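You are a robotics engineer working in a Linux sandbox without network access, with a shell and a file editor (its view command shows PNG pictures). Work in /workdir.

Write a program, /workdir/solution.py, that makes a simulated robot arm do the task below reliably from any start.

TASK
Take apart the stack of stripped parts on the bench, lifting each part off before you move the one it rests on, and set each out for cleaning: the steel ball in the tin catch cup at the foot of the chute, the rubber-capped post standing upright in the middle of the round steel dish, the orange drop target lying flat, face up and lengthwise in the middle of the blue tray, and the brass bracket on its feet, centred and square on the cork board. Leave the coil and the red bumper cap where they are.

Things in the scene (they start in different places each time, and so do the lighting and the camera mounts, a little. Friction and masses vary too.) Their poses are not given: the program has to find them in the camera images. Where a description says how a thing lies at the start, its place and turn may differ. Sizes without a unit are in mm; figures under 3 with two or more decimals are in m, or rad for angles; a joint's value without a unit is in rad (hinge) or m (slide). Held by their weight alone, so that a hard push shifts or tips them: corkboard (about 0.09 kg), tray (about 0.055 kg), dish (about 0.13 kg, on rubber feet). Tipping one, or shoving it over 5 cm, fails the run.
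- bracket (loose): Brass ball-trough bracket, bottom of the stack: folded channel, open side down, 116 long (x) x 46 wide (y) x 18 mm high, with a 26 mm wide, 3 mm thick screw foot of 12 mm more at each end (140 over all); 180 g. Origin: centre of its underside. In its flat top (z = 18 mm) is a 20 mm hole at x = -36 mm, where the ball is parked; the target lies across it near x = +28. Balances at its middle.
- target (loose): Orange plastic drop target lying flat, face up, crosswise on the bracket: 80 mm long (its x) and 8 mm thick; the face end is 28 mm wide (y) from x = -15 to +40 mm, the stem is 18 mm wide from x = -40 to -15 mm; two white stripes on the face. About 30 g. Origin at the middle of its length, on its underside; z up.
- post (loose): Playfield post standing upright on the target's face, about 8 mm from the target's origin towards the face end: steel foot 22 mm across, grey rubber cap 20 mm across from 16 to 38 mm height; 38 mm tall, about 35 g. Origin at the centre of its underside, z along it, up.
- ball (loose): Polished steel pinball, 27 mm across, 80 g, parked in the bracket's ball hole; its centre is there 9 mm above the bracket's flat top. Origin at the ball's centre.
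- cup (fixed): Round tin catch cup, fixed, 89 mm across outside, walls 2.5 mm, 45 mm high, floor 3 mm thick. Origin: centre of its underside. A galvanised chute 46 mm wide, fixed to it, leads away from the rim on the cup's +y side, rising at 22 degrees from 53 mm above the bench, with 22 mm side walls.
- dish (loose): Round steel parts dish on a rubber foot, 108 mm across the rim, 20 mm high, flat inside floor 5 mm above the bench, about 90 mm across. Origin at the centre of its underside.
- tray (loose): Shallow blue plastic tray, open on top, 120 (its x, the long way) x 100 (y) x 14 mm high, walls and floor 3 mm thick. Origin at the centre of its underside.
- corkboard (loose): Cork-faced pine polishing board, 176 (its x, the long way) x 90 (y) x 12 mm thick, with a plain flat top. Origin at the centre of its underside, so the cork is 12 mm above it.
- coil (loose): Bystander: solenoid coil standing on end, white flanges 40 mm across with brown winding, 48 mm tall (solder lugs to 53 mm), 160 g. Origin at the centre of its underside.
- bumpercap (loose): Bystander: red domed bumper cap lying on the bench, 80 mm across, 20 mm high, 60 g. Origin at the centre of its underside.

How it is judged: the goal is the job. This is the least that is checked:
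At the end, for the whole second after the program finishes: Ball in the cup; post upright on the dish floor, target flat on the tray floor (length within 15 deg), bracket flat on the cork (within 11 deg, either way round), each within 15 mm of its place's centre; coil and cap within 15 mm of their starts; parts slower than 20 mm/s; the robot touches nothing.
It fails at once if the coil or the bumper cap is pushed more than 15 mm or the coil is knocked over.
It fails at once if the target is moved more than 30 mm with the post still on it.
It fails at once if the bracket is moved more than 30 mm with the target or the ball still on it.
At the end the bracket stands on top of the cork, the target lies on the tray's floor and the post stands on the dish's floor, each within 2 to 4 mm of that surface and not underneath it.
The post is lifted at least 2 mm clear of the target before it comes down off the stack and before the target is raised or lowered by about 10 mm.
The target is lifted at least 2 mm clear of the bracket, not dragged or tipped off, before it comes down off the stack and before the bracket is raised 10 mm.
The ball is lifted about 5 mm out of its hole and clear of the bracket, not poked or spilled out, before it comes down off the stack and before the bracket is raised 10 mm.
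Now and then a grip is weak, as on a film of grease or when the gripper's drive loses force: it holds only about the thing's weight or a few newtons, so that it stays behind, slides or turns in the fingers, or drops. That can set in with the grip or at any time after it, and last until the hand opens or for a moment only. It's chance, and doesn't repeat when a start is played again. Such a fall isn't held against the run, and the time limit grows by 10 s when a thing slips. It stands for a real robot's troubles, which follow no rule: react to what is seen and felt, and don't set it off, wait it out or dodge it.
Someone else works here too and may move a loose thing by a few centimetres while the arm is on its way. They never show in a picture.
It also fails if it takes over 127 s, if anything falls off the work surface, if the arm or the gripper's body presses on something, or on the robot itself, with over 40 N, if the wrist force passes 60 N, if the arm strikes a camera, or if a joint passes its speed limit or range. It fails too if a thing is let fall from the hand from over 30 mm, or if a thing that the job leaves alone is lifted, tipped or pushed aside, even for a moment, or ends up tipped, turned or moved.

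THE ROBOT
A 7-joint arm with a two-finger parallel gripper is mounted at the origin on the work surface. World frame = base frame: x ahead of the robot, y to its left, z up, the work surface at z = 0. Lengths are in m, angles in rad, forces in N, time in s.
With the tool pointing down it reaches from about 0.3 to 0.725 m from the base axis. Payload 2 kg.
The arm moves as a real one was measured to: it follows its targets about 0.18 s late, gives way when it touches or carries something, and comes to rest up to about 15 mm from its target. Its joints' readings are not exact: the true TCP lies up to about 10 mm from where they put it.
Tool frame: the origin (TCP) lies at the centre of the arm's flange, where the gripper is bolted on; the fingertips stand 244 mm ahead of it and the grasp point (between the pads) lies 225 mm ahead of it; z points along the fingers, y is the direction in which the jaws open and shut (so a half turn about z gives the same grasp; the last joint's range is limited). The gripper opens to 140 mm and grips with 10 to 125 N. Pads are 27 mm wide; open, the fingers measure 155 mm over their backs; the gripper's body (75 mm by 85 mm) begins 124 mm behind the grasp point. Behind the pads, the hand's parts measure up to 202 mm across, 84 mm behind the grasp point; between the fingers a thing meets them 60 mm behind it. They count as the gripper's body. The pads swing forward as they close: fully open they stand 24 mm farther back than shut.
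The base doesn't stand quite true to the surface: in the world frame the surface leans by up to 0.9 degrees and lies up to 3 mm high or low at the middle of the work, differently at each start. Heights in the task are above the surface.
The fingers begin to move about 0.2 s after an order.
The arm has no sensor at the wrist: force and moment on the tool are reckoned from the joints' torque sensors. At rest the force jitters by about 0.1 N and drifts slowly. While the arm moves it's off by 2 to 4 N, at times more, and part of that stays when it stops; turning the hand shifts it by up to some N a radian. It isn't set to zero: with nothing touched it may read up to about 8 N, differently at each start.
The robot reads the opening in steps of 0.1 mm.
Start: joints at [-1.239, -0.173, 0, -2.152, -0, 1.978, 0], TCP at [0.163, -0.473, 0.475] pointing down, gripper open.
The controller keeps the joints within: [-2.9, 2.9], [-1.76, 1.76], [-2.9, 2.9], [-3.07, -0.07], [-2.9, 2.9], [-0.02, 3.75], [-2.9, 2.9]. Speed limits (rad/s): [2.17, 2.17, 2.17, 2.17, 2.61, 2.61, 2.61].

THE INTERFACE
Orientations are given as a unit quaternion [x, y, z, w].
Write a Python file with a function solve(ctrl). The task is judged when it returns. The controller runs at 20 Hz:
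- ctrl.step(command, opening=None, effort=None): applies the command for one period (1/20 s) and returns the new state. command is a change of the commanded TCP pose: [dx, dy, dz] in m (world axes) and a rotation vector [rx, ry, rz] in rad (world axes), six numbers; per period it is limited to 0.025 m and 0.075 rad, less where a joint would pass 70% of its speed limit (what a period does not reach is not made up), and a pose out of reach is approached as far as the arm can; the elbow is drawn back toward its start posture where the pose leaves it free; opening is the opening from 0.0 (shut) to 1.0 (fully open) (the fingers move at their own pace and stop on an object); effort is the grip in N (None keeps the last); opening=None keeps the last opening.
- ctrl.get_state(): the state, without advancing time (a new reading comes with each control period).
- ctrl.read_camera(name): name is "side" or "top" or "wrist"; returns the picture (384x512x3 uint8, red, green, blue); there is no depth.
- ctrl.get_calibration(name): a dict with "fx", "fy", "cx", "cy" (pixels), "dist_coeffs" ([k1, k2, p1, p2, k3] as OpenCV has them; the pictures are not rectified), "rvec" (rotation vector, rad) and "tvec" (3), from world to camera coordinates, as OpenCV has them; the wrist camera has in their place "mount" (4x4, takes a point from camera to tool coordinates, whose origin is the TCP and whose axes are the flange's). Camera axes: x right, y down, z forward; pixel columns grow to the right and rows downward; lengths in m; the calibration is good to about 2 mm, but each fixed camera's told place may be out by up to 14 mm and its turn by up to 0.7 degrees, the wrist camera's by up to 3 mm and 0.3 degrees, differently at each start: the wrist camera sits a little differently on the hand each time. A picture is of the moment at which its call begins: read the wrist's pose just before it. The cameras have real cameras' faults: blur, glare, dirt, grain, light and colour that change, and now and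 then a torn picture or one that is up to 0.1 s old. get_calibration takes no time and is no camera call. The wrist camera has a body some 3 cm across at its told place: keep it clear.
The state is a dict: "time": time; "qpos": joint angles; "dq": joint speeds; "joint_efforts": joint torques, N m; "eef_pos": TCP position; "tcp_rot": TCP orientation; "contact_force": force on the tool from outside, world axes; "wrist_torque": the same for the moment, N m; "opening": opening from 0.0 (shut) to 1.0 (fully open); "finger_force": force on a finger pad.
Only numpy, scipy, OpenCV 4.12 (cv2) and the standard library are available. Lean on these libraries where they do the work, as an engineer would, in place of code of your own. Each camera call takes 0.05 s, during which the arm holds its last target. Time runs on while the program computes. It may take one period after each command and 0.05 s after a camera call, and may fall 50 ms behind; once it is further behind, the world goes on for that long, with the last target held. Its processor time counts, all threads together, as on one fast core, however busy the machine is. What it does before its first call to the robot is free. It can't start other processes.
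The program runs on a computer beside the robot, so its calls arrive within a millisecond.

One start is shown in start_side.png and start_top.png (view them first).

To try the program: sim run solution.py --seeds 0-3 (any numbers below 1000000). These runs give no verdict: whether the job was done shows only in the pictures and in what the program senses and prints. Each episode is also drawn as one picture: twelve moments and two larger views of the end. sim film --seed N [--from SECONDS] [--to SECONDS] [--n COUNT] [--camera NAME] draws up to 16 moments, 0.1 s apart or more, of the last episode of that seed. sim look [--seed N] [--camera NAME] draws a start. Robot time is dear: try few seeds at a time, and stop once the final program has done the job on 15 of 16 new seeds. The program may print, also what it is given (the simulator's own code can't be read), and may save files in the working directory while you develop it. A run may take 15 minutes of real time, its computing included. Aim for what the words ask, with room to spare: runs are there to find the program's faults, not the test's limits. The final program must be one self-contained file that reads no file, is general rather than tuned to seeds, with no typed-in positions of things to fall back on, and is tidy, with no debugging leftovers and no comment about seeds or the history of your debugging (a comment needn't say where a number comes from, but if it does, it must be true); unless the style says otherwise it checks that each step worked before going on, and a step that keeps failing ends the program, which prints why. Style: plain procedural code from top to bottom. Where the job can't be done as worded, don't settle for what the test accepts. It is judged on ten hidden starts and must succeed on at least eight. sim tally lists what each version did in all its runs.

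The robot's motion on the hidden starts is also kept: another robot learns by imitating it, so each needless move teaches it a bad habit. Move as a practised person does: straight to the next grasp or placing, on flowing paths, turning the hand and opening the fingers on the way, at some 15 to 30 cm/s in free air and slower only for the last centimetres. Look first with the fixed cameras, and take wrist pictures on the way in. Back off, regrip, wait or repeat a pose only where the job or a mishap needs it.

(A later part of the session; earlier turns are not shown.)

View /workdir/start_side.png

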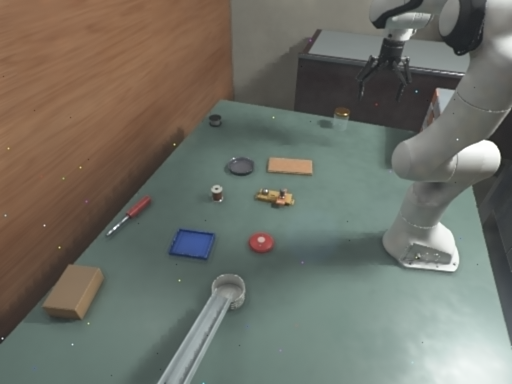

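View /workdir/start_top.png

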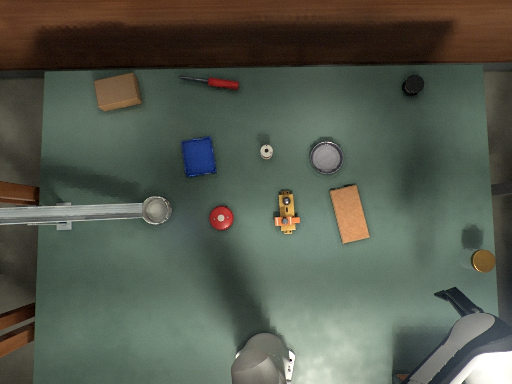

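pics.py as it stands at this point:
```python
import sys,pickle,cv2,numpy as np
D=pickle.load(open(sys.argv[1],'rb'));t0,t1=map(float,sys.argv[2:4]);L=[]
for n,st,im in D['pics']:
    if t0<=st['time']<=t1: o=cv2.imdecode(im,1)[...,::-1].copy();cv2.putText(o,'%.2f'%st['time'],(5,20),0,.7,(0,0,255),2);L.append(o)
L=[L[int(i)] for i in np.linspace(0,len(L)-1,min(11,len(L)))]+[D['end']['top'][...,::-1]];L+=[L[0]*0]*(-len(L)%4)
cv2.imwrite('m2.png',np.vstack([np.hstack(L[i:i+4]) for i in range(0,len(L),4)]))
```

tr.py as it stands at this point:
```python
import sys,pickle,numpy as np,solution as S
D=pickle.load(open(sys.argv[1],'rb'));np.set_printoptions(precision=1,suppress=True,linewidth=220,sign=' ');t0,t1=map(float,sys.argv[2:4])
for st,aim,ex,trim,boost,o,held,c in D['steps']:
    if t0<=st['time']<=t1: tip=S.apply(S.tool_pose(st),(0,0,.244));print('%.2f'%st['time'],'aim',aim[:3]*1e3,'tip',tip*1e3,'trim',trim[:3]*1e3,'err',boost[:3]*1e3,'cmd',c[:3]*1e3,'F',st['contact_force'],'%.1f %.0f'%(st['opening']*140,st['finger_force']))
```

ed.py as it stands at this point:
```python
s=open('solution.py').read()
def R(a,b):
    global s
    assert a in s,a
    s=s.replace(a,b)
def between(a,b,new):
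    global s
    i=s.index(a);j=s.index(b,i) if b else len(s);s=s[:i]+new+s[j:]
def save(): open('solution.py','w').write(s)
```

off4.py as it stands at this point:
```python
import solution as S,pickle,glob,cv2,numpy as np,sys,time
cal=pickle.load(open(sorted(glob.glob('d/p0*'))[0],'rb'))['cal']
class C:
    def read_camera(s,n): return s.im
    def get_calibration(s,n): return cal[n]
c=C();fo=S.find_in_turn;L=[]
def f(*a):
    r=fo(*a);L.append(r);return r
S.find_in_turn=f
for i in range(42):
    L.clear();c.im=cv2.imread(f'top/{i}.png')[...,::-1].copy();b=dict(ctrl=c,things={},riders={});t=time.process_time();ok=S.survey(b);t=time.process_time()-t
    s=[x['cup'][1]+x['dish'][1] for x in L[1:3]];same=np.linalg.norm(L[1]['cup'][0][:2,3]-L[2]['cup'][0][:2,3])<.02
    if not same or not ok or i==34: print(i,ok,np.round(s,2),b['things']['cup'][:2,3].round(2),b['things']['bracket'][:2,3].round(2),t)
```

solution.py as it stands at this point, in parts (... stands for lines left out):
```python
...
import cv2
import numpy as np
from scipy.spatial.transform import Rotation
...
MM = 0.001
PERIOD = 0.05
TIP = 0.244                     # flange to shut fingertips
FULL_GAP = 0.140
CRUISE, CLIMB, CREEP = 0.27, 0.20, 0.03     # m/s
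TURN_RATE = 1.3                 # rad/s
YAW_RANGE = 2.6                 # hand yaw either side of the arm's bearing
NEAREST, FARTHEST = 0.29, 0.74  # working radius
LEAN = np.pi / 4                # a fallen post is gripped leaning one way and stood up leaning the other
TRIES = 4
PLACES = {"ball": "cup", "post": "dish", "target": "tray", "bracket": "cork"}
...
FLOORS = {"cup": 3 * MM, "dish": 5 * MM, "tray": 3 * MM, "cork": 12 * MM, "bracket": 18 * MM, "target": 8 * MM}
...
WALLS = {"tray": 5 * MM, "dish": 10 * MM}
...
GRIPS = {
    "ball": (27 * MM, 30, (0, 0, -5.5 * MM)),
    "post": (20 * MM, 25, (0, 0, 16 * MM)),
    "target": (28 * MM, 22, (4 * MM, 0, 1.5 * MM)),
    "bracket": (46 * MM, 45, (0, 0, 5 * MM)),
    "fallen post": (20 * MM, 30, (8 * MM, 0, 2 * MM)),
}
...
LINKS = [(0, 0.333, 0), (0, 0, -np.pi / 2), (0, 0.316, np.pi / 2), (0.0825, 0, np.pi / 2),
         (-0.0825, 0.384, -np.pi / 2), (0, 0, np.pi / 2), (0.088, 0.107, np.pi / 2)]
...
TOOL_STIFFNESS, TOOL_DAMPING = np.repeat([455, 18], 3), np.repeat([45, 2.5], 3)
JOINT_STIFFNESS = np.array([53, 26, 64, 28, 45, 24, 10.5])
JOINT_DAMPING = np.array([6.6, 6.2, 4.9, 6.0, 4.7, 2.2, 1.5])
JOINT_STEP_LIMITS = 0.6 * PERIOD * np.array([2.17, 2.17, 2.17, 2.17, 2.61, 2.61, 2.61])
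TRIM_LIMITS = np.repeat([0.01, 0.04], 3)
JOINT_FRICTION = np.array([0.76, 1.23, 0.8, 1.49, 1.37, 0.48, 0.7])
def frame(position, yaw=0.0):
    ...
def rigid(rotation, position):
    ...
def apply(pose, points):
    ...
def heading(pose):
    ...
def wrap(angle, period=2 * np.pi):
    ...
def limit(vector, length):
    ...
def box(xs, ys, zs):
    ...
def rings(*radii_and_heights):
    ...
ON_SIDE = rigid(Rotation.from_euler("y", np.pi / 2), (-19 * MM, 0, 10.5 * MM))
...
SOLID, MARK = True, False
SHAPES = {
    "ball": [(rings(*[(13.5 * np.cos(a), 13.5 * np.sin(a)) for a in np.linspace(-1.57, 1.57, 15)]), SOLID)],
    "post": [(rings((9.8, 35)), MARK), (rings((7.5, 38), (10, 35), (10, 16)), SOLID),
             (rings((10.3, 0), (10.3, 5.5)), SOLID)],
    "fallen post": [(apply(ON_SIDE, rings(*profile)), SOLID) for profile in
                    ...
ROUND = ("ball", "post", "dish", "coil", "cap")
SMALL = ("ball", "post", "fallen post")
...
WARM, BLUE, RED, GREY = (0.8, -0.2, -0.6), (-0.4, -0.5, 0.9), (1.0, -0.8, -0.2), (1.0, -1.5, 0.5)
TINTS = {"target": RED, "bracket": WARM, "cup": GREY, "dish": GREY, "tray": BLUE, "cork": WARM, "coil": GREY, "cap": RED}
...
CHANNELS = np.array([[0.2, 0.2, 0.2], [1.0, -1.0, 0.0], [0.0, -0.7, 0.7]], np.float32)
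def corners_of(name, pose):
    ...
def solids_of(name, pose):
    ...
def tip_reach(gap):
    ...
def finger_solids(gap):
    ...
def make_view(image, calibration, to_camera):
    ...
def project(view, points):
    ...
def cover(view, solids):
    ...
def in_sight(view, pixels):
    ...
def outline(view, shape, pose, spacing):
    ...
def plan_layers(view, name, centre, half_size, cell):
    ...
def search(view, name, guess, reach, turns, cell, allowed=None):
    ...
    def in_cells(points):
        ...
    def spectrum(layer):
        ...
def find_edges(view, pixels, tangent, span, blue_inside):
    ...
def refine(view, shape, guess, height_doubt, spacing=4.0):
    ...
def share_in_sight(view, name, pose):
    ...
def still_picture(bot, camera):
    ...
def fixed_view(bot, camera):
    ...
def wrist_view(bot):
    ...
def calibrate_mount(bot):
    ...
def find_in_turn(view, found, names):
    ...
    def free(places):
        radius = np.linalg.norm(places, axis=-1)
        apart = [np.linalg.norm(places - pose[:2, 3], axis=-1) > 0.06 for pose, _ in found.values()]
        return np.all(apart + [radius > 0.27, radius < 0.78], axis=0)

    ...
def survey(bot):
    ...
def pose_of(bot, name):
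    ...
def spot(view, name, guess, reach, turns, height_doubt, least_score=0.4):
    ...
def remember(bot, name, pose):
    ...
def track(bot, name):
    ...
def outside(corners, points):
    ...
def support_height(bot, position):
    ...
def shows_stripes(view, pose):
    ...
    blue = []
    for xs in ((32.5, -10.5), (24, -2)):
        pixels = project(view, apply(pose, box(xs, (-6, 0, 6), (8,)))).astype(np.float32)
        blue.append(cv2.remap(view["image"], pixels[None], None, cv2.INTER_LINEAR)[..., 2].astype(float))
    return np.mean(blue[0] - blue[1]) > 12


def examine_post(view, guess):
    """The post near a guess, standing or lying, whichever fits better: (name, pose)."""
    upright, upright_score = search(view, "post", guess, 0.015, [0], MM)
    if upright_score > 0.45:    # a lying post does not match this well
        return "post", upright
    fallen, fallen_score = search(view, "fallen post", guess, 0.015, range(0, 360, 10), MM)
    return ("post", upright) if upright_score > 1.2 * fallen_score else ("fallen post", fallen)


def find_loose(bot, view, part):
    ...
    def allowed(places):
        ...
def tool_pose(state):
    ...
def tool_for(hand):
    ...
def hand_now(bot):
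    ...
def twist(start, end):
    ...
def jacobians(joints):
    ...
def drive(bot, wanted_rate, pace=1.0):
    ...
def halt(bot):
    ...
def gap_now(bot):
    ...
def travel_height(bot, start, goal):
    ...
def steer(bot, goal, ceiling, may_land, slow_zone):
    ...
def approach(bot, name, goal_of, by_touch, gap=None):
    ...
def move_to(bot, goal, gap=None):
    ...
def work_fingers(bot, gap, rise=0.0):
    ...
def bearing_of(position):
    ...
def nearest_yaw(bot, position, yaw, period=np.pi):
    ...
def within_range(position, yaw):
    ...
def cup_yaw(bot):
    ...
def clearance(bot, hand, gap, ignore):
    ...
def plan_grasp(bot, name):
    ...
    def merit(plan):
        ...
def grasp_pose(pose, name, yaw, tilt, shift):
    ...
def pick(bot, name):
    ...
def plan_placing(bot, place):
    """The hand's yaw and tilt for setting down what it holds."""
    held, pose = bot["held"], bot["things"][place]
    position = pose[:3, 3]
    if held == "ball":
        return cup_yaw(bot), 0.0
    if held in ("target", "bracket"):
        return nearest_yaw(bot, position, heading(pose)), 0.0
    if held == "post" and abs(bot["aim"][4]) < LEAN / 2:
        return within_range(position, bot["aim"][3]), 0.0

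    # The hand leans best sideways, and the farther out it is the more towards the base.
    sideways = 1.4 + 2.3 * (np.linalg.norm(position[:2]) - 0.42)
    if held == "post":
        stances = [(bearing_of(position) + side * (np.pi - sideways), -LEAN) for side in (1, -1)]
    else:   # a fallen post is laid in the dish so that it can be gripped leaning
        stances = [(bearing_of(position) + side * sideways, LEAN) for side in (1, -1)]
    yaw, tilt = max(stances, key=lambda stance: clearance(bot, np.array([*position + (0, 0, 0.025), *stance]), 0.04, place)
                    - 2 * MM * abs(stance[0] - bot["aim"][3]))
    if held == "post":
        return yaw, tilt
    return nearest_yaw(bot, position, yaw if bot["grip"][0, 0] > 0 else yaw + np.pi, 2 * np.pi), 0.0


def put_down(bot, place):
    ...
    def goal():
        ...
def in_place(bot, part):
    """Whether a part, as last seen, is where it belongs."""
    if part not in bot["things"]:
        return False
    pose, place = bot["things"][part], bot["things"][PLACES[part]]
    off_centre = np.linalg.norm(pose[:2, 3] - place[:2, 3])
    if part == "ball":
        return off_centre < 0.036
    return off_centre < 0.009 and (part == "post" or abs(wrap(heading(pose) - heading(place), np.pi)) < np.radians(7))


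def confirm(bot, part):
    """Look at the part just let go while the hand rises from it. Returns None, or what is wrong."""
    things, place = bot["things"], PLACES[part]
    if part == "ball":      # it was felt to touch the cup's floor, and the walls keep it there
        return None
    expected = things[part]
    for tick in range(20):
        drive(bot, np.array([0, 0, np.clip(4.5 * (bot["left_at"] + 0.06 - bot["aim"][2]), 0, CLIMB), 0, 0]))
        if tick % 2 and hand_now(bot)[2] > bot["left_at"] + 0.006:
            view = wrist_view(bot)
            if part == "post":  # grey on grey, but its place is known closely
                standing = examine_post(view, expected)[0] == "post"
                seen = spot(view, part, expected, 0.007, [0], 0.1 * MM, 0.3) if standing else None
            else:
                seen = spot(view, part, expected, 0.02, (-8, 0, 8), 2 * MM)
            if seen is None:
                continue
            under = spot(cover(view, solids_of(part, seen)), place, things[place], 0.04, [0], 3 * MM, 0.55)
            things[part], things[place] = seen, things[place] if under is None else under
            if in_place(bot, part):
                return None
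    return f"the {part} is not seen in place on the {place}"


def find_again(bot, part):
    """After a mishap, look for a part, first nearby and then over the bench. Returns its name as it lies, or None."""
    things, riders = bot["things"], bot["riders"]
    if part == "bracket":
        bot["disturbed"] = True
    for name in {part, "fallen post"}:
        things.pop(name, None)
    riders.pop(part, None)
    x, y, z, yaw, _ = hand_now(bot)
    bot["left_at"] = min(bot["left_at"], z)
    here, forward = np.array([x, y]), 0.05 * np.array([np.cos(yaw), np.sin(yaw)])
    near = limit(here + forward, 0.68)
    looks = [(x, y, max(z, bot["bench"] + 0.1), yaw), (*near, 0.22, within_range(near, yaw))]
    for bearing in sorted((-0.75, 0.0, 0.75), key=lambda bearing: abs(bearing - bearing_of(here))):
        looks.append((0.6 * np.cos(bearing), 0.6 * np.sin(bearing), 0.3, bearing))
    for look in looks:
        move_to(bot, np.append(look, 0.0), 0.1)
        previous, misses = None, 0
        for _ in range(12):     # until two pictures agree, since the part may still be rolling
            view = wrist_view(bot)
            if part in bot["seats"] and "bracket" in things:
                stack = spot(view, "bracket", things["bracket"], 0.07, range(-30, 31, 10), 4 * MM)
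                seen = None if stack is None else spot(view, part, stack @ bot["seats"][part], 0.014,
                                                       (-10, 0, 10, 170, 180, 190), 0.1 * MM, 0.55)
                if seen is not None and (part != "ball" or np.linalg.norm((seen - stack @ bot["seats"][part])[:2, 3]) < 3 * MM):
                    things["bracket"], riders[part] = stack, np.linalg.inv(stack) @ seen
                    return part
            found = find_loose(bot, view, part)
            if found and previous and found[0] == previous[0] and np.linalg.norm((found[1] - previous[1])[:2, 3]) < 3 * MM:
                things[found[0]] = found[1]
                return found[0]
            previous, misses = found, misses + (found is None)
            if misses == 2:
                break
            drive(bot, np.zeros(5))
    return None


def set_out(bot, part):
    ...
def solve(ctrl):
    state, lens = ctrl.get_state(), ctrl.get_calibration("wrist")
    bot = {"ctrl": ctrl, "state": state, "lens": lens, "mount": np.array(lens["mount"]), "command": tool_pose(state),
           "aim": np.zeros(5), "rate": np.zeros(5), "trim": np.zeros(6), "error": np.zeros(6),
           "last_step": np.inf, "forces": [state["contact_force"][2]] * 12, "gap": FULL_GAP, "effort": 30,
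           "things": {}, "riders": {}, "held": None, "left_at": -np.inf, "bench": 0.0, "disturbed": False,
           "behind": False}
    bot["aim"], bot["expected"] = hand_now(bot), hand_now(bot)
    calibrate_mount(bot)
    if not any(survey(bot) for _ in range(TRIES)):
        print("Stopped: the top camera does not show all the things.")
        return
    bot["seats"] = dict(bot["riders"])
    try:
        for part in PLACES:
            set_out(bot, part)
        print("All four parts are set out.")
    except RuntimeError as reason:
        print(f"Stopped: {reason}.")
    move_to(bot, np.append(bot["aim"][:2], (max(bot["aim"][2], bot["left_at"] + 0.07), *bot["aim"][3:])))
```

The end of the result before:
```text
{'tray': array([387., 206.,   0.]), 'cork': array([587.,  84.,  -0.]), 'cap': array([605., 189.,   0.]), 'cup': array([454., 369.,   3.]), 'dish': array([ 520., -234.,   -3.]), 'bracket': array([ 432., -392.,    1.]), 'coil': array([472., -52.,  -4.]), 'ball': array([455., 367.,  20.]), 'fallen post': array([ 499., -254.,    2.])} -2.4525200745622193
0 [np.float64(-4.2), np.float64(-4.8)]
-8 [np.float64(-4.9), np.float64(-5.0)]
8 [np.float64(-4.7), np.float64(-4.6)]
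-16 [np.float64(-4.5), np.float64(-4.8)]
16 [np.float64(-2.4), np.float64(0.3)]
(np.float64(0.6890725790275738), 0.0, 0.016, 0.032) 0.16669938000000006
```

```bash
cd /workdir && echo '{"drop":"post","after":0.9}' > cfg.json; sim run dev.py --seeds 3 | cut -c1-150; rm cfg.json
```

```text
seed 3: ran (49.56 s, 0.96 s of it while the program computed)
  peaks (forces smoothed over 0.04 s; joint_speed as a share of its limit): {'wrist_N': 6.9, 'joint_speed': 0.61}; upsets: ['dish was moved 25 mm at 1
  printed:
    mount [-0.3 -0.3 -1.8] 0.91
      2.75 ball     arrived  err mm [-1.2  0.7  0.6] yaw -0.2 tilt 0.2 n=9 goal [ 0.447 -0.359  0.022 -1.363  0.   ]
      3.15    grip 23.8 mm 31.5 N
      7.60 cup      touched  err mm [ 1.5 -1.4  0.7] yaw -0.2 tilt -0.4 n=6 goal [ 0.454  0.369  0.013 -1.363  0.   ]
     12.80 post     arrived  err mm [ 0.2 -1.3  1.1] yaw 0.2 tilt 0.1 n=7 goal [ 0.415 -0.418  0.039 -0.406  0.   ]
     13.20    grip 18.5 mm 25.2 N
       injected drop at 14.40 [ 0.499 -0.267  0.088 -0.401  0.002]
     14.80 dish     slipped  err mm [-3.5 -0.5 28.2] yaw 0.3 tilt -0.0 n=11 goal [ 0.523 -0.231  0.02  -0.406  0.   ]
    Looking again: the post slipped from the fingers.
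     15.55    loose ('fallen post', array([ 496.8, -245.7,    6.3]), -155) {'score': 0.32, 'matched': 0.65}
     15.76    loose ('fallen post', array([ 499.2, -249.4,    5.5]), -146) {'score': 0.34, 'matched': 0.61}
     15.97    loose ('fallen post', array([ 498.8, -249.4,    7. ]), -149) {'score': 0.31, 'matched': 0.62}
     18.00 fallen post touched  err mm [ 0.9 -0.2 -3.6] yaw -0.2 tilt -0.1 n=5 goal [ 0.502 -0.246  0.009  0.595  0.   ]
     18.35    grip 18.4 mm 30.5 N
     21.25 dish     touched  err mm [-0.6 -0.2  1.2] yaw 0.0 tilt -0.0 n=5 goal [ 0.519 -0.239  0.005 -1.813  0.   ]
     25.55 fallen post touched  err mm [ 0.6 -1.8 -0.3] yaw -0.1 tilt 0.2 n=5 goal [ 0.523 -0.247  0.017  1.292  0.785]
     25.90    grip 17.8 mm 30.3 N
     29.30 dish     touched  err mm [ 2.   0.9 -7.5] yaw 0.2 tilt -0.4 n=11 goal [ 0.518 -0.229  0.019  0.979 -0.785]
     30.95    confirm the post is not seen in place on the dish [(0.51, 0.71), (0.9, 0.73)] [ 9.1  7.6 -0.6] 58.1
    Looking again: the post is not seen in place on the dish.
     32.20    loose ('post', array([ 525.5, -231.4,    2.8]), -1) {'score': 0.29, 'matched': 0.65}
     32.41    loose ('post', array([ 525.5, -231.4,    3.2]), -1) {'score': 0.28, 'matched': 0.65}
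     34.51 target   arrived  err mm [-0.8 -1.2  0.8] yaw -0.1 tilt 0.1 n=6 goal [ 0.419 -0.419  0.017 -0.369  0.   ]
     34.91    grip 26.6 mm 22.4 N
     38.66 tray     touched  err mm [0.3 0.3 0.6] yaw -0.4 tilt 0.1 n=7 goal [0.39  0.214 0.002 0.012 0.   ]
     39.26    confirm None [(1.15, 0.89), (0.68, 0.96)] [ 3.4 -1.   3.4] -0.5
     43.01 bracket  arrived  err mm [-0.7 -1.   1. ] yaw 0.3 tilt 0.0 n=9 goal [ 0.431 -0.39   0.003  1.176  0.   ]
     43.41    grip 43.6 mm 46.9 N
     47.06 cork     touched  err mm [-1.4 -1.3  3.1] yaw -0.1 tilt 0.1 n=6 goal [ 0.592  0.087  0.015 -0.212  0.   ]
     47.66    confirm None [(0.63, 0.99), (0.69, 0.93)] [-2.3 -2.6 13.1] -0.8
    All four parts are set out.
    WEAK [(14.55, 'post', 0.0), (14.65, 'post', 0.0), (14.7, 'post', 0.0), (14.8, 'post', 0.0), (27.0, 'post', 9.9), (35.06, 'target', 9.9)] 70
    /workdir/d/r350990.pkl t=48.2
seed 3 drawn, picture: /workdir/pics/film_30_3.png
1 run
```

View /workdir/pics/film_30_3.png

```bash
cd /workdir && python3 pics.py d/r350990.pkl 28 33; python3 tr.py d/r350990.pkl 3.1 13 | cut -c1-75 | awk 'NR%3==0'
```

View /workdir/m2.png

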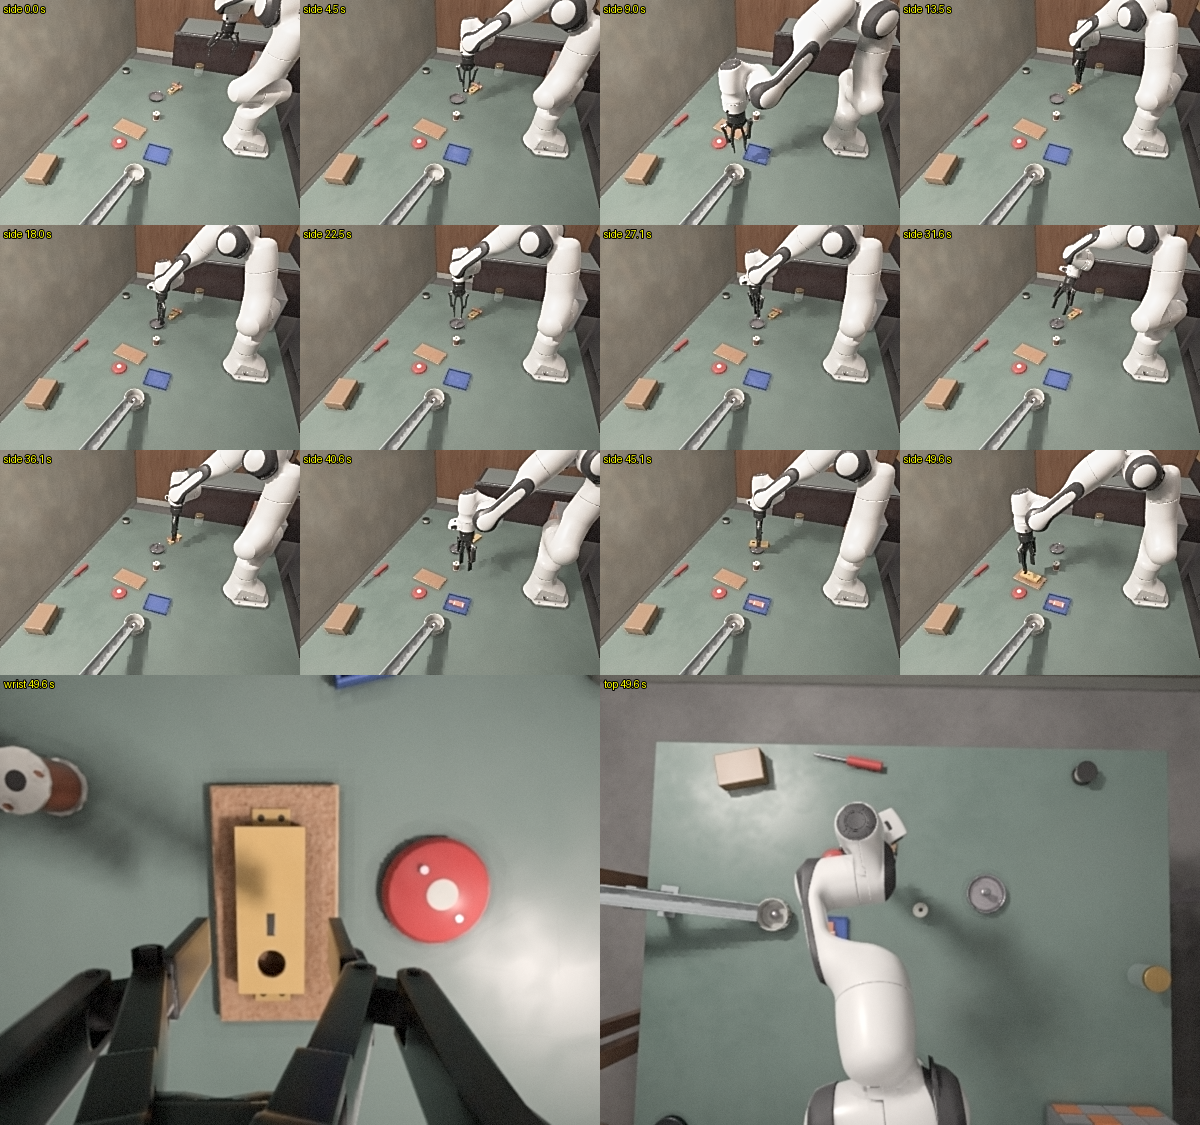

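```text
3.20 aim [ 446.2 -358.9   23.5] tip [ 445.5 -358.3   21.1] trim [ 0.2 -0.8 
3.35 aim [ 446.2 -358.9   41.5] tip [ 446.3 -357.7   24.8] trim [ 0.2 -0.8 
3.50 aim [ 446.2 -358.9   70.4] tip [ 447.2 -358.9   42. ] trim [ 0.2 -0.8 
3.65 aim [ 446.2 -357.2   94.3] tip [ 448.1 -360.5   69.8] trim [ 0.2 -0.8 
3.80 aim [ 446.1 -341.3  109.7] tip [ 448.3 -354.8   94.3] trim [ 0.2 -0.8 
3.95 aim [ 446.1 -309.9  116. ] tip [ 450.9 -335.6  110.4] trim [ 0.2 -0.8 
4.10 aim [ 446.  -270.2  116.1] tip [ 452.4 -303.7  115. ] trim [ 0.2 -0.8 
4.25 aim [ 445.9 -229.7  115.7] tip [ 452.6 -264.   114.9] trim [ 0.2 -0.8 
4.40 aim [ 445.8 -189.3  115.3] tip [ 452.6 -222.4  114.4] trim [ 0.2 -0.8 
4.55 aim [ 445.7 -148.8  114.8] tip [ 451.8 -181.   114.1] trim [ 0.2 -0.8 
4.70 aim [ 445.6 -108.3  114.4] tip [ 450.5 -140.3  113.7] trim [ 0.2 -0.7 
4.85 aim [445.6 -67.8 114. ] tip [449.3 -99.8 113.2] trim [ 0.2 -0.7  0.3] 
5.00 aim [445.5 -27.3 113.6] tip [448.3 -59.4 112.7] trim [ 0.2 -0.7  0.3] 
5.15 aim [ 445.4   13.2  113.2] tip [447.4 -19.3 112.2] trim [ 0.2 -0.7  0.
5.30 aim [ 445.3   53.7  112.8] tip [ 446.4   20.7  111.8] trim [ 0.2 -0.7 
5.45 aim [ 445.2   94.2  112.5] tip [ 443.7   59.4  111.4] trim [ 0.2 -0.7 
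5.60 aim [ 445.1  134.7  112.1] tip [ 443.8   99.   112.3] trim [ 0.2 -0.7 
5.75 aim [ 445.1  175.2  111.8] tip [ 443.7  140.4  111.9] trim [ 0.2 -0.7 
5.95 aim [ 444.9  229.2  111.4] tip [ 443.5  192.2  110.7] trim [ 0.2 -0.6 
6.15 aim [ 444.8  283.2  111. ] tip [ 442.9  240.5  110.5] trim [ 0.2 -0.6 
6.40 aim [ 444.7  341.6  110.7] tip [ 442.1  306.3  110.9] trim [ 0.2 -0.6 
6.60 aim [ 452.   370.9   97.9] tip [ 443.8  348.5  110.3] trim [ 0.2 -0.5 
6.85 aim [ 455.8  373.3   58.3] tip [ 452.1  371.9   82.1] trim [ 0.2 -0.5 
7.05 aim [ 455.4  370.3   35.9] tip [ 455.2  369.8   48.1] trim [ 0.2 -0.5 
7.25 aim [ 454.7  369.7   23.6] tip [ 455.9  369.4   28.4] trim [ 0.2 -0.5 
7.40 aim [ 454.   369.3   18.3] tip [ 455.   368.8   20. ] trim [ 0.2 -0.4 
7.55 aim [ 453.8  369.2   13.7] tip [ 455.   367.9   14.8] trim [ 0.1 -0.4 
7.70 aim [ 453.8  369.1   13.7] tip [ 456.2  368.4   13.9] trim [-0.  -0.2 
7.85 aim [ 453.8  369.1   13.7] tip [ 453.9  370.1   13.8] trim [-0.3 -0.2 
8.00 aim [ 453.8  369.1   19.7] tip [ 455.2  367.8   12.5] trim [-0.3 -0.3 
8.15 aim [ 453.8  369.1   43. ] tip [ 453.5  369.    20.3] trim [-0.3 -0.3 
8.30 aim [ 453.8  369.1   72.4] tip [ 455.1  369.7   43.8] trim [-0.3 -0.3 
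8.45 aim [ 453.6  364.9   93.6] tip [ 456.3  369.6   73.1] trim [-0.3 -0.3 
8.60 aim [ 452.8  345.6  105.5] tip [ 455.   362.1   95.2] trim [-0.3 -0.3 
8.75 aim [ 451.6  315.7  107.5] tip [ 454.8  343.1  106.1] trim [-0.3 -0.3 
8.90 aim [ 450.3  284.5  107.5] tip [ 454.2  313.8  107.4] trim [-0.3 -0.3 
9.05 aim [ 449.   253.3  107.4] tip [ 454.6  280.9  106.7] trim [-0.3 -0.4 
9.20 aim [ 447.7  220.8  107.3] tip [ 453.7  248.5  106.4] trim [-0.4 -0.4 
9.35 aim [ 446.1  183.2  107.2] tip [ 452.   214.5  106.5] trim [-0.4 -0.4 
9.50 aim [ 444.5  142.9  107.1] tip [ 450.5  175.7  106.8] trim [-0.4 -0.4 
9.65 aim [ 442.8  102.4  107. ] tip [ 448.6  135.7  107. ] trim [-0.4 -0.4 
9.80 aim [ 441.2   62.   106.9] tip [ 447.4   94.2  107. ] trim [-0.4 -0.4 
9.95 aim [ 439.5   21.5  106.9] tip [ 444.9   52.8  106.8] trim [-0.4 -0.4 
10.10 aim [437.8 -19.  106.8] tip [ 442.2   12.5  106.7] trim [-0.4 -0.5  0
10.25 aim [436.2 -59.4 106.7] tip [439.7 -27.7 106.8] trim [-0.4 -0.5  0.6]
10.40 aim [434.5 -99.9 106.6] tip [435.8 -67.2 106.3] trim [-0.4 -0.5  0.6]
10.55 aim [ 432.8 -140.4  106.5] tip [ 433.9 -105.6  107.1] trim [-0.4 -0.5
10.70 aim [ 431.2 -180.8  106.4] tip [ 433.3 -145.5  107.6] trim [-0.4 -0.5
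10.85 aim [ 429.5 -221.3  106.4] tip [ 430.6 -186.8  107.3] trim [-0.4 -0.5
11.00 aim [ 427.8 -261.8  106.3] tip [ 428.1 -226.3  107.3] trim [-0.4 -0.5
11.25 aim [ 425.1 -329.2  106.2] tip [ 425.3 -288.5  107.6] trim [-0.4 -0.6
11.45 aim [ 422.  -380.2  106.1] tip [ 422.7 -340.2  108.1] trim [-0.4 -0.6
11.70 aim [ 414.9 -413.1  106.1] tip [ 414.9 -396.3  106.5] trim [-0.4 -0.7
11.90 aim [ 414.5 -417.3  106.1] tip [ 412.1 -416.   105.3] trim [ 0.  -0.7
12.15 aim [ 413.5 -418.7   77.7] tip [ 415.  -417.9   98.7] trim [ 0.  -0.7
12.35 aim [ 413.9 -419.3   56.7] tip [ 414.9 -418.3   73.2] trim [ 0.  -0.7
12.60 aim [ 414.  -419.2   42.6] tip [ 414.5 -419.5   48.5] trim [-0.  -0.7
12.80 aim [ 414.5 -418.6   38.1] tip [ 415.1 -419.4   40.1] trim [-0.1 -0.7
12.95 aim [ 414.6 -418.5   37.9] tip [ 415.7 -418.6   38.2] trim [-0.2 -0.6
```

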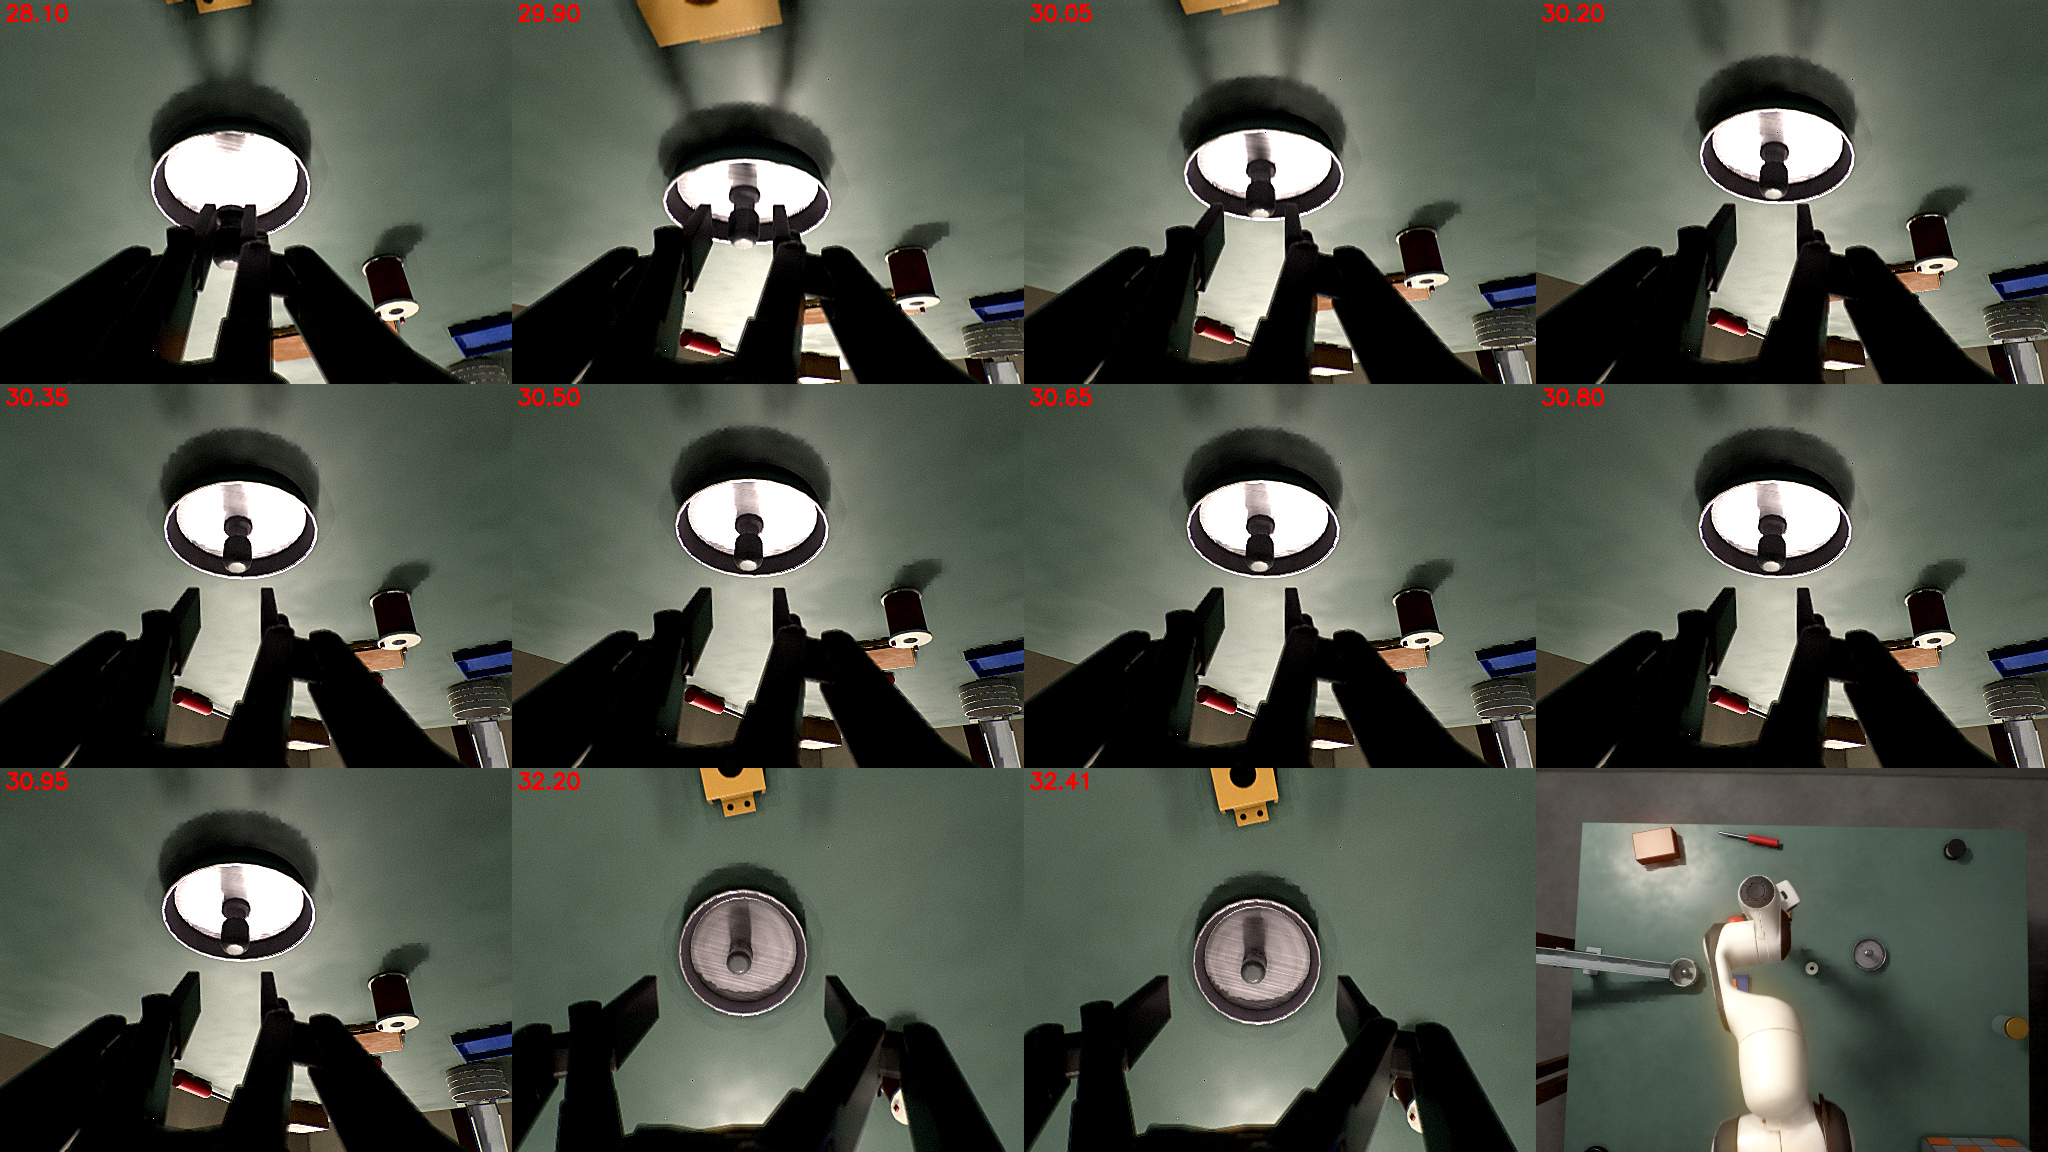

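```bash
cd /workdir && awk 'length>120{print FNR": "$0}' solution.py; python3 -m pyflakes solution.py 2>&1 | head; grep -n '"behind"\|"seats"\|"disturbed"\|"left_at"\] =\|^def solve' solution.py | head -30; wc -l solution.py; sed -n '/^def find_loose/,/^# -----.*motion/p' solution.py
```

```text
121: TINTS = {"target": RED, "bracket": WARM, "cup": GREY, "dish": GREY, "tray": BLUE, "cork": WARM, "coil": GREY, "cap": RED}
451:         pose = spot(view, base, guess, 0.03 if bot["misses"] else 0.012, turns, 0.1 * MM, 0.17 if base == "fallen post" else 0.3)
651:             corners = np.vstack([corners, apply(pose_of(bot, name), [(0, y, 0.059 + 0.404 * y) for y in np.arange(0.06, 0.4, 0.02)])])
653:         near = np.linalg.norm(corners[:, :2] - start[:2] - along[:, None] * way, axis=1) < (0.055 if name == "cup" else 0.13)
715:             return "touched" if low and miss[2] < (0.025 if bot["held"] else 0.008 if by_touch else 0.004) else "blocked"
870:     yaw, tilt = max(stances, key=lambda stance: clearance(bot, np.array([*position + (0, 0, 0.025), *stance]), 0.04, place)
965:                 if seen is not None and (part != "ball" or np.linalg.norm((seen - stack @ bot["seats"][part])[:2, 3]) < 3 * MM):
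969:             if found and previous and found[0] == previous[0] and np.linalg.norm((found[1] - previous[1])[:2, 3]) < 3 * MM:
462:        seat, turns = (riders[name], (-6, 0, 6)) if known else (bot["seats"][name], (-9, 0, 9, 171, 180, 189))
625:    step, bot["behind"] = step / excess, excess > 1.1
698:        if looking and tick % 2 == 0 and not bot["behind"] and track(bot, name):
729:    bot["left_at"] = -np.inf
740:    bot["left_at"] = height
791:    if name in bot["riders"] or name == "bracket" and not bot["disturbed"]:
833:        bot["left_at"] = bot["aim"][2]
835:    if bot["riders"] or name == "bracket" and not bot["disturbed"]:
894:        bot["left_at"] = goal()[2] + 0.04 * (attempt + 1)   # try again from higher up, where more is in view
945:        bot["disturbed"] = True
950:    bot["left_at"] = min(bot["left_at"], z)
961:            if part in bot["seats"] and "bracket" in things:
963:                seen = None if stack is None else spot(view, part, stack @ bot["seats"][part], 0.014,
965:                if seen is not None and (part != "ball" or np.linalg.norm((seen - stack @ bot["seats"][part])[:2, 3]) < 3 * MM):
998:def solve(ctrl):
1003:           "things": {}, "riders": {}, "held": None, "left_at": -np.inf, "bench": 0.0, "disturbed": False,
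1004:           "behind": False}
1010:    bot["seats"] = dict(bot["riders"])
1017 solution.py
def find_loose(bot, view, part):
    """Search a whole wrist picture for a part that may lie anywhere, any way round: (name, pose) or None."""
    things = bot["things"]
    for name in [name for name in things if name not in SMALL]:     # they may have been moved since last seen
        pose = spot(view, name, things[name], 0.05, (-10, 0, 10), 2 * MM)
        things[name] = things[name] if pose is None else pose
    lookalikes = [name for name in (*things, *bot["riders"]) if name in ("coil", "cap", *SMALL)]
    whole = view
    view = cover(view, [solid for name in lookalikes for solid in solids_of(name, pose_of(bot, name))])
    for name in {*things, *bot["riders"]} - {*lookalikes}:      # edges already accounted for are no evidence
        if part in SMALL:
            for pixel in project(view, outline(view, SHAPES[name], pose_of(bot, name), 2.0)[0]):
                cv2.circle(view["hidden"], np.round(pixel).astype(int).tolist(), 3, 1, -1)
    ahead = view["to_camera"][2, :3] - 0.1 * view["to_camera"][1, :3]
    middle = view["eye"] + ahead * (bot["bench"] - view["eye"][2]) / ahead[2]
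    reach = 0.65 * (view["eye"][2] - bot["bench"])
    barred = [(apply(things["bracket"], (-36 * MM, 0, 0)), 0.02)] if part in SMALL else []     # the empty ball hole
    if part != "ball":
        barred.append((things["cup"][:3, 3], 0.045))

    def allowed(places):
        radius = np.linalg.norm(places, axis=-1)
        apart = [np.linalg.norm(places - centre[:2], axis=-1) > distance for centre, distance in barred]
        return np.all(apart + [radius > NEAREST, radius < FARTHEST], axis=0)

    found = []
    for name in ("post", "fallen post") if part == "post" else (part,):
        seat = 13.5 * MM if name == "ball" else 0.0
        turns = [0] if name in ROUND else range(0, 360, 12)
        cell = reach / (150 if name in SMALL else 100)
        rough, score = search(view, name, frame(middle + (0, 0, seat)), reach, turns, cell, allowed)
        ray = rough[:3, 3] - view["eye"]
        rough[:3, 3] += ray * (support_height(bot, rough[:3, 3]) + seat - rough[2, 3]) / ray[2]
        if part == "post":
            name, pose = examine_post(whole, rough)
        else:
            pose, score = search(whole, name, rough, 0.012, [0] if name in ROUND else (-8, 0, 8, 172, 180, 188), MM)
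        pose, matched = refine(whole, SHAPES[name], pose, 0.1 * MM if name in SMALL else 4 * MM)
        if score > {"ball": 0.5, "post": 0.32}.get(part, 0.42) and matched > 0.55:
            if name == "target" and not shows_stripes(whole, pose):
                raise RuntimeError("the target has landed face down, and the hand cannot turn it over")
            found.append((score + matched, name, pose))
    return max(found, key=lambda match: match[0])[1:] if found else None


# ------------------------------------------------------------------ motion
```

```bash
cd /workdir && python3 - <<'E'
from ed import *
R('''TINTS = {"target": RED, "bracket": WARM, "cup": GREY, "dish": GREY, "tray": BLUE, "cork": WARM, "coil": GREY, "cap": RED}''',
'''TINTS = {"target": RED, "cap": RED, "bracket": WARM, "cork": WARM, "tray": BLUE,
         "cup": GREY, "dish": GREY, "coil": GREY}''')
R('''        pose = spot(view, base, guess, 0.03 if bot["misses"] else 0.012, turns, 0.1 * MM, 0.17 if base == "fallen post" else 0.3)
''','''        least_score = 0.17 if base == "fallen post" else 0.3
        pose = spot(view, base, guess, 0.03 if bot["misses"] else 0.012, turns, 0.1 * MM, least_score)
''')
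R('''            corners = np.vstack([corners, apply(pose_of(bot, name), [(0, y, 0.059 + 0.404 * y) for y in np.arange(0.06, 0.4, 0.02)])])
''','''            chute = [(0, y, 0.059 + 0.404 * y) for y in np.arange(0.06, 0.4, 0.02)]
            corners = np.vstack([corners, apply(pose_of(bot, name), chute)])
''')
R('''        near = np.linalg.norm(corners[:, :2] - start[:2] - along[:, None] * way, axis=1) < (0.055 if name == "cup" else 0.13)
''','''        aside = np.linalg.norm(corners[:, :2] - start[:2] - along[:, None] * way, axis=1)
        near = aside < (0.055 if name == "cup" else 0.13)
''')
R('''            return "touched" if low and miss[2] < (0.025 if bot["held"] else 0.008 if by_touch else 0.004) else "blocked"
''','''            highest_touch = 0.025 if bot["held"] else 0.008 if by_touch else 0.004
            return "touched" if low and miss[2] < highest_touch else "blocked"
''')
between('''    yaw, tilt = max(stances, key=lambda''','''    if held == "post":
        return yaw, tilt''','''
    def merit(stance):
        hand = np.append(position + (0, 0, 0.025), stance)
        return clearance(bot, hand, 0.04, place) - 2 * MM * abs(stance[0] - bot["aim"][3])

    yaw, tilt = max(stances, key=merit)
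''')
between('''            if part in bot["seats"] and "bracket" in things:''','''                things[found[0]] = found[1]''','''            if find_on_stack(bot, view, part):
                return part
            found = find_loose(bot, view, part)
            if found and previous and found[0] == previous[0] and apart(found[1], previous[1]) < 3 * MM:
''')
R('''def examine_post(''','''def find_on_stack(bot, view, part):
    """Whether a picture shows a part still on its seat on the bracket. If so, its pose there is noted."""
    if part not in bot["seats"]:
        return False
    stack = spot(view, "bracket", bot["things"]["bracket"], 0.07, range(-30, 31, 10), 4 * MM)
    if stack is None:
        return False
    seat = stack @ bot["seats"][part]
    seen = spot(view, part, seat, 0.014, (-10, 0, 10, 170, 180, 190), 0.1 * MM, 0.55)
    if seen is None or part == "ball" and apart(seen, seat) > 3 * MM:
        return False
    bot["things"]["bracket"], bot["riders"][part] = stack, np.linalg.inv(stack) @ seen
    return True


def examine_post(''')
R('''def wrap(''','''def apart(pose, other):
    """Distance between two poses, seen from above."""
    return np.linalg.norm(pose[:2, 3] - other[:2, 3])


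def wrap(''')
R('''        apart = [np.linalg.norm(places - pose[:2, 3], axis=-1) > 0.06 for pose, _ in found.values()]
        return np.all(apart + [radius > 0.27, radius < 0.78], axis=0)
''','''        away = [np.linalg.norm(places - pose[:2, 3], axis=-1) > 0.06 for pose, _ in found.values()]
        return np.all(away + [radius > 0.27, radius < 0.78], axis=0)
''')
R('''        apart = [np.linalg.norm(places - centre[:2], axis=-1) > distance for centre, distance in barred]
        return np.all(apart + [''','''        away = [np.linalg.norm(places - centre[:2], axis=-1) > distance for centre, distance in barred]
        return np.all(away + [''')
R('''    off_centre = np.linalg.norm(pose[:2, 3] - place[:2, 3])
    if part == "ball":
        return off_centre < 0.036
    return off_centre < 0.009 and (part == "post" or abs(wrap(heading(pose) - heading(place), np.pi)) < np.radians(7))
''','''    if part == "ball":
        return apart(pose, place) < 0.036
    square = part == "post" or abs(wrap(heading(pose) - heading(place), np.pi)) < np.radians(7)
    return square and apart(pose, place) < 0.009
''')
R('''    for name in {*things, *bot["riders"]} - {*lookalikes}:      # edges already accounted for are no evidence
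        if part in SMALL:
''','''    if part in SMALL:   # edges already accounted for are no evidence
        for name in {*things, *bot["riders"]} - {*lookalikes}:
''')
between('''def solve(ctrl):''','''    bot["aim"], bot["expected"] = hand_now''','''def solve(ctrl):
    state, lens = ctrl.get_state(), ctrl.get_calibration("wrist")
    bot = {
        "ctrl": ctrl, "state": state, "lens": lens, "mount": np.array(lens["mount"]),
        # The servo: the hand pose aimed at, its rate, and whether the last command had to be cut short.
        "aim": np.zeros(5), "rate": np.zeros(5), "behind": False, "command": tool_pose(state),
        "trim": np.zeros(6), "error": np.zeros(6), "last_step": np.inf, "forces": [state["contact_force"][2]] * 12,
        # The gripper, and the height at which the fingers last opened or closed on something.
        "gap": FULL_GAP, "effort": 30, "held": None, "left_at": -np.inf,
        # The scene: world poses, poses on the bracket, the bench's height, and whether the bracket has strayed.
        "things": {}, "riders": {}, "bench": 0.0, "disturbed": False,
    }
''')
save()
E
awk 'length>120{print FNR": "$0}' solution.py; python3 -c "import solution"; sed -n '/^def plan_placing/,$p' solution.py
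```

```text
def plan_placing(bot, place):
    """The hand's yaw and tilt for setting down what it holds."""
    held, pose = bot["held"], bot["things"][place]
    position = pose[:3, 3]
    if held == "ball":
        return cup_yaw(bot), 0.0
    if held in ("target", "bracket"):
        return nearest_yaw(bot, position, heading(pose)), 0.0
    if held == "post" and abs(bot["aim"][4]) < LEAN / 2:
        return within_range(position, bot["aim"][3]), 0.0

    # The hand leans best sideways, and the farther out it is the more towards the base.
    sideways = 1.4 + 2.3 * (np.linalg.norm(position[:2]) - 0.42)
    if held == "post":
        stances = [(bearing_of(position) + side * (np.pi - sideways), -LEAN) for side in (1, -1)]
    else:   # a fallen post is laid in the dish so that it can be gripped leaning
        stances = [(bearing_of(position) + side * sideways, LEAN) for side in (1, -1)]

    def merit(stance):
        hand = np.append(position + (0, 0, 0.025), stance)
        return clearance(bot, hand, 0.04, place) - 2 * MM * abs(stance[0] - bot["aim"][3])

    yaw, tilt = max(stances, key=merit)
    if held == "post":
        return yaw, tilt
    return nearest_yaw(bot, position, yaw if bot["grip"][0, 0] > 0 else yaw + np.pi, 2 * np.pi), 0.0


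def put_down(bot, place):
    """Carry the held part to a place and set it down by touch. Returns None, or what went wrong."""
    held, things = bot["held"], bot["things"]
    things[place][2, 3] = bot["bench"]
    yaw, tilt = plan_placing(bot, place)

    def goal():
        turn = 0 if held in SMALL else wrap(heading(things[place]) - yaw, np.pi)
        hand = np.array([0, 0, 0, yaw + turn, tilt])
        part = tool_for(hand) @ bot["grip"]
        hand[:3] = apply(things[place], (0, 0, FLOORS[place])) - (*part[:2, 3], corners_of(held, part)[:, 2].min())
        return hand

    for attempt in range(TRIES):
        result = approach(bot, place, goal, True)
        if result in ("touched", "slipped"):
            break
        bot["left_at"] = goal()[2] + 0.04 * (attempt + 1)   # try again from higher up, where more is in view
    if result == "slipped":
        bot["held"] = None
        return f"the {held} slipped from the fingers"
    if result != "touched":
        raise RuntimeError(f"the {held} could not be set down on the {place} ({result})")
    pose = tool_pose(bot["state"]) @ bot["grip"]
    things[held], bot["held"] = frame(pose[:3, 3], heading(pose)), None
    work_fingers(bot, GRIPS[held][0] + (12 if held == "ball" else 18) * MM)
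    return None


def in_place(bot, part):
    """Whether a part, as last seen, is where it belongs."""
    if part not in bot["things"]:
        return False
    pose, place = bot["things"][part], bot["things"][PLACES[part]]
    if part == "ball":
        return apart(pose, place) < 0.036
    square = part == "post" or abs(wrap(heading(pose) - heading(place), np.pi)) < np.radians(7)
    return square and apart(pose, place) < 0.009


def confirm(bot, part):
    """Look at the part just let go while the hand rises from it. Returns None, or what is wrong."""
    things, place = bot["things"], PLACES[part]
    if part == "ball":      # it was felt to touch the cup's floor, and the walls keep it there
        return None
    expected = things[part]
    for tick in range(20):
        drive(bot, np.array([0, 0, np.clip(4.5 * (bot["left_at"] + 0.06 - bot["aim"][2]), 0, CLIMB), 0, 0]))
        if tick % 2 and hand_now(bot)[2] > bot["left_at"] + 0.006:
            view = wrist_view(bot)
            if part == "post":  # grey on grey, but its place is known closely
                standing = examine_post(view, expected)[0] == "post"
                seen = spot(view, part, expected, 0.007, [0], 0.1 * MM, 0.3) if standing else None
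            else:
                seen = spot(view, part, expected, 0.02, (-8, 0, 8), 2 * MM)
            if seen is None:
                continue
            under = spot(cover(view, solids_of(part, seen)), place, things[place], 0.04, [0], 3 * MM, 0.55)
            things[part], things[place] = seen, things[place] if under is None else under
            if in_place(bot, part):
                return None
    return f"the {part} is not seen in place on the {place}"


def find_again(bot, part):
    """After a mishap, look for a part, first nearby and then over the bench. Returns its name as it lies, or None."""
    things, riders = bot["things"], bot["riders"]
    if part == "bracket":
        bot["disturbed"] = True
    for name in {part, "fallen post"}:
        things.pop(name, None)
    riders.pop(part, None)
    x, y, z, yaw, _ = hand_now(bot)
    bot["left_at"] = min(bot["left_at"], z)
    here, forward = np.array([x, y]), 0.05 * np.array([np.cos(yaw), np.sin(yaw)])
    near = limit(here + forward, 0.68)
    looks = [(x, y, max(z, bot["bench"] + 0.1), yaw), (*near, 0.22, within_range(near, yaw))]
    for bearing in sorted((-0.75, 0.0, 0.75), key=lambda bearing: abs(bearing - bearing_of(here))):
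        looks.append((0.6 * np.cos(bearing), 0.6 * np.sin(bearing), 0.3, bearing))
    for look in looks:
        move_to(bot, np.append(look, 0.0), 0.1)
        previous, misses = None, 0
        for _ in range(12):     # until two pictures agree, since the part may still be rolling
            view = wrist_view(bot)
            if find_on_stack(bot, view, part):
                return part
            found = find_loose(bot, view, part)
            if found and previous and found[0] == previous[0] and apart(found[1], previous[1]) < 3 * MM:
                things[found[0]] = found[1]
                return found[0]
            previous, misses = found, misses + (found is None)
            if misses == 2:
                break
            drive(bot, np.zeros(5))
    return None


def set_out(bot, part):
    """Move one part from the stack to its place, starting over if it slips or ends up wrongly."""
    name = part
    for _ in range(TRIES + 1):
        trouble = pick(bot, name) or put_down(bot, PLACES[part])
        if trouble is None and "fallen post" in bot["things"]:  # it now lies where it can be stood up
            trouble = pick(bot, name) or put_down(bot, PLACES[part])
        trouble = trouble or confirm(bot, part)
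        if trouble is None:
            return
        print(f"Looking again: {trouble}.")
        name = find_again(bot, part)
        if name is None:
            raise RuntimeError(f"the {part} cannot be found within reach")
        if in_place(bot, part):
            return
    raise RuntimeError(f"{trouble}, after {TRIES + 1} tries")


def solve(ctrl):
    state, lens = ctrl.get_state(), ctrl.get_calibration("wrist")
    bot = {
        "ctrl": ctrl, "state": state, "lens": lens, "mount": np.array(lens["mount"]),
        # The servo: the hand pose aimed at, its rate, and whether the last command had to be cut short.
        "aim": np.zeros(5), "rate": np.zeros(5), "behind": False, "command": tool_pose(state),
        "trim": np.zeros(6), "error": np.zeros(6), "last_step": np.inf, "forces": [state["contact_force"][2]] * 12,
        # The gripper, and the height at which the fingers last opened or closed on something.
        "gap": FULL_GAP, "effort": 30, "held": None, "left_at": -np.inf,
        # The scene: world poses, poses on the bracket, the bench's height, and whether the bracket has strayed.
        "things": {}, "riders": {}, "bench": 0.0, "disturbed": False,
    }
    bot["aim"], bot["expected"] = hand_now(bot), hand_now(bot)
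    calibrate_mount(bot)
    if not any(survey(bot) for _ in range(TRIES)):
        print("Stopped: the top camera does not show all the things.")
        return
    bot["seats"] = dict(bot["riders"])
    try:
        for part in PLACES:
            set_out(bot, part)
        print("All four parts are set out.")
    except RuntimeError as reason:
        print(f"Stopped: {reason}.")
    move_to(bot, np.append(bot["aim"][:2], (max(bot["aim"][2], bot["left_at"] + 0.07), *bot["aim"][3:])))
```

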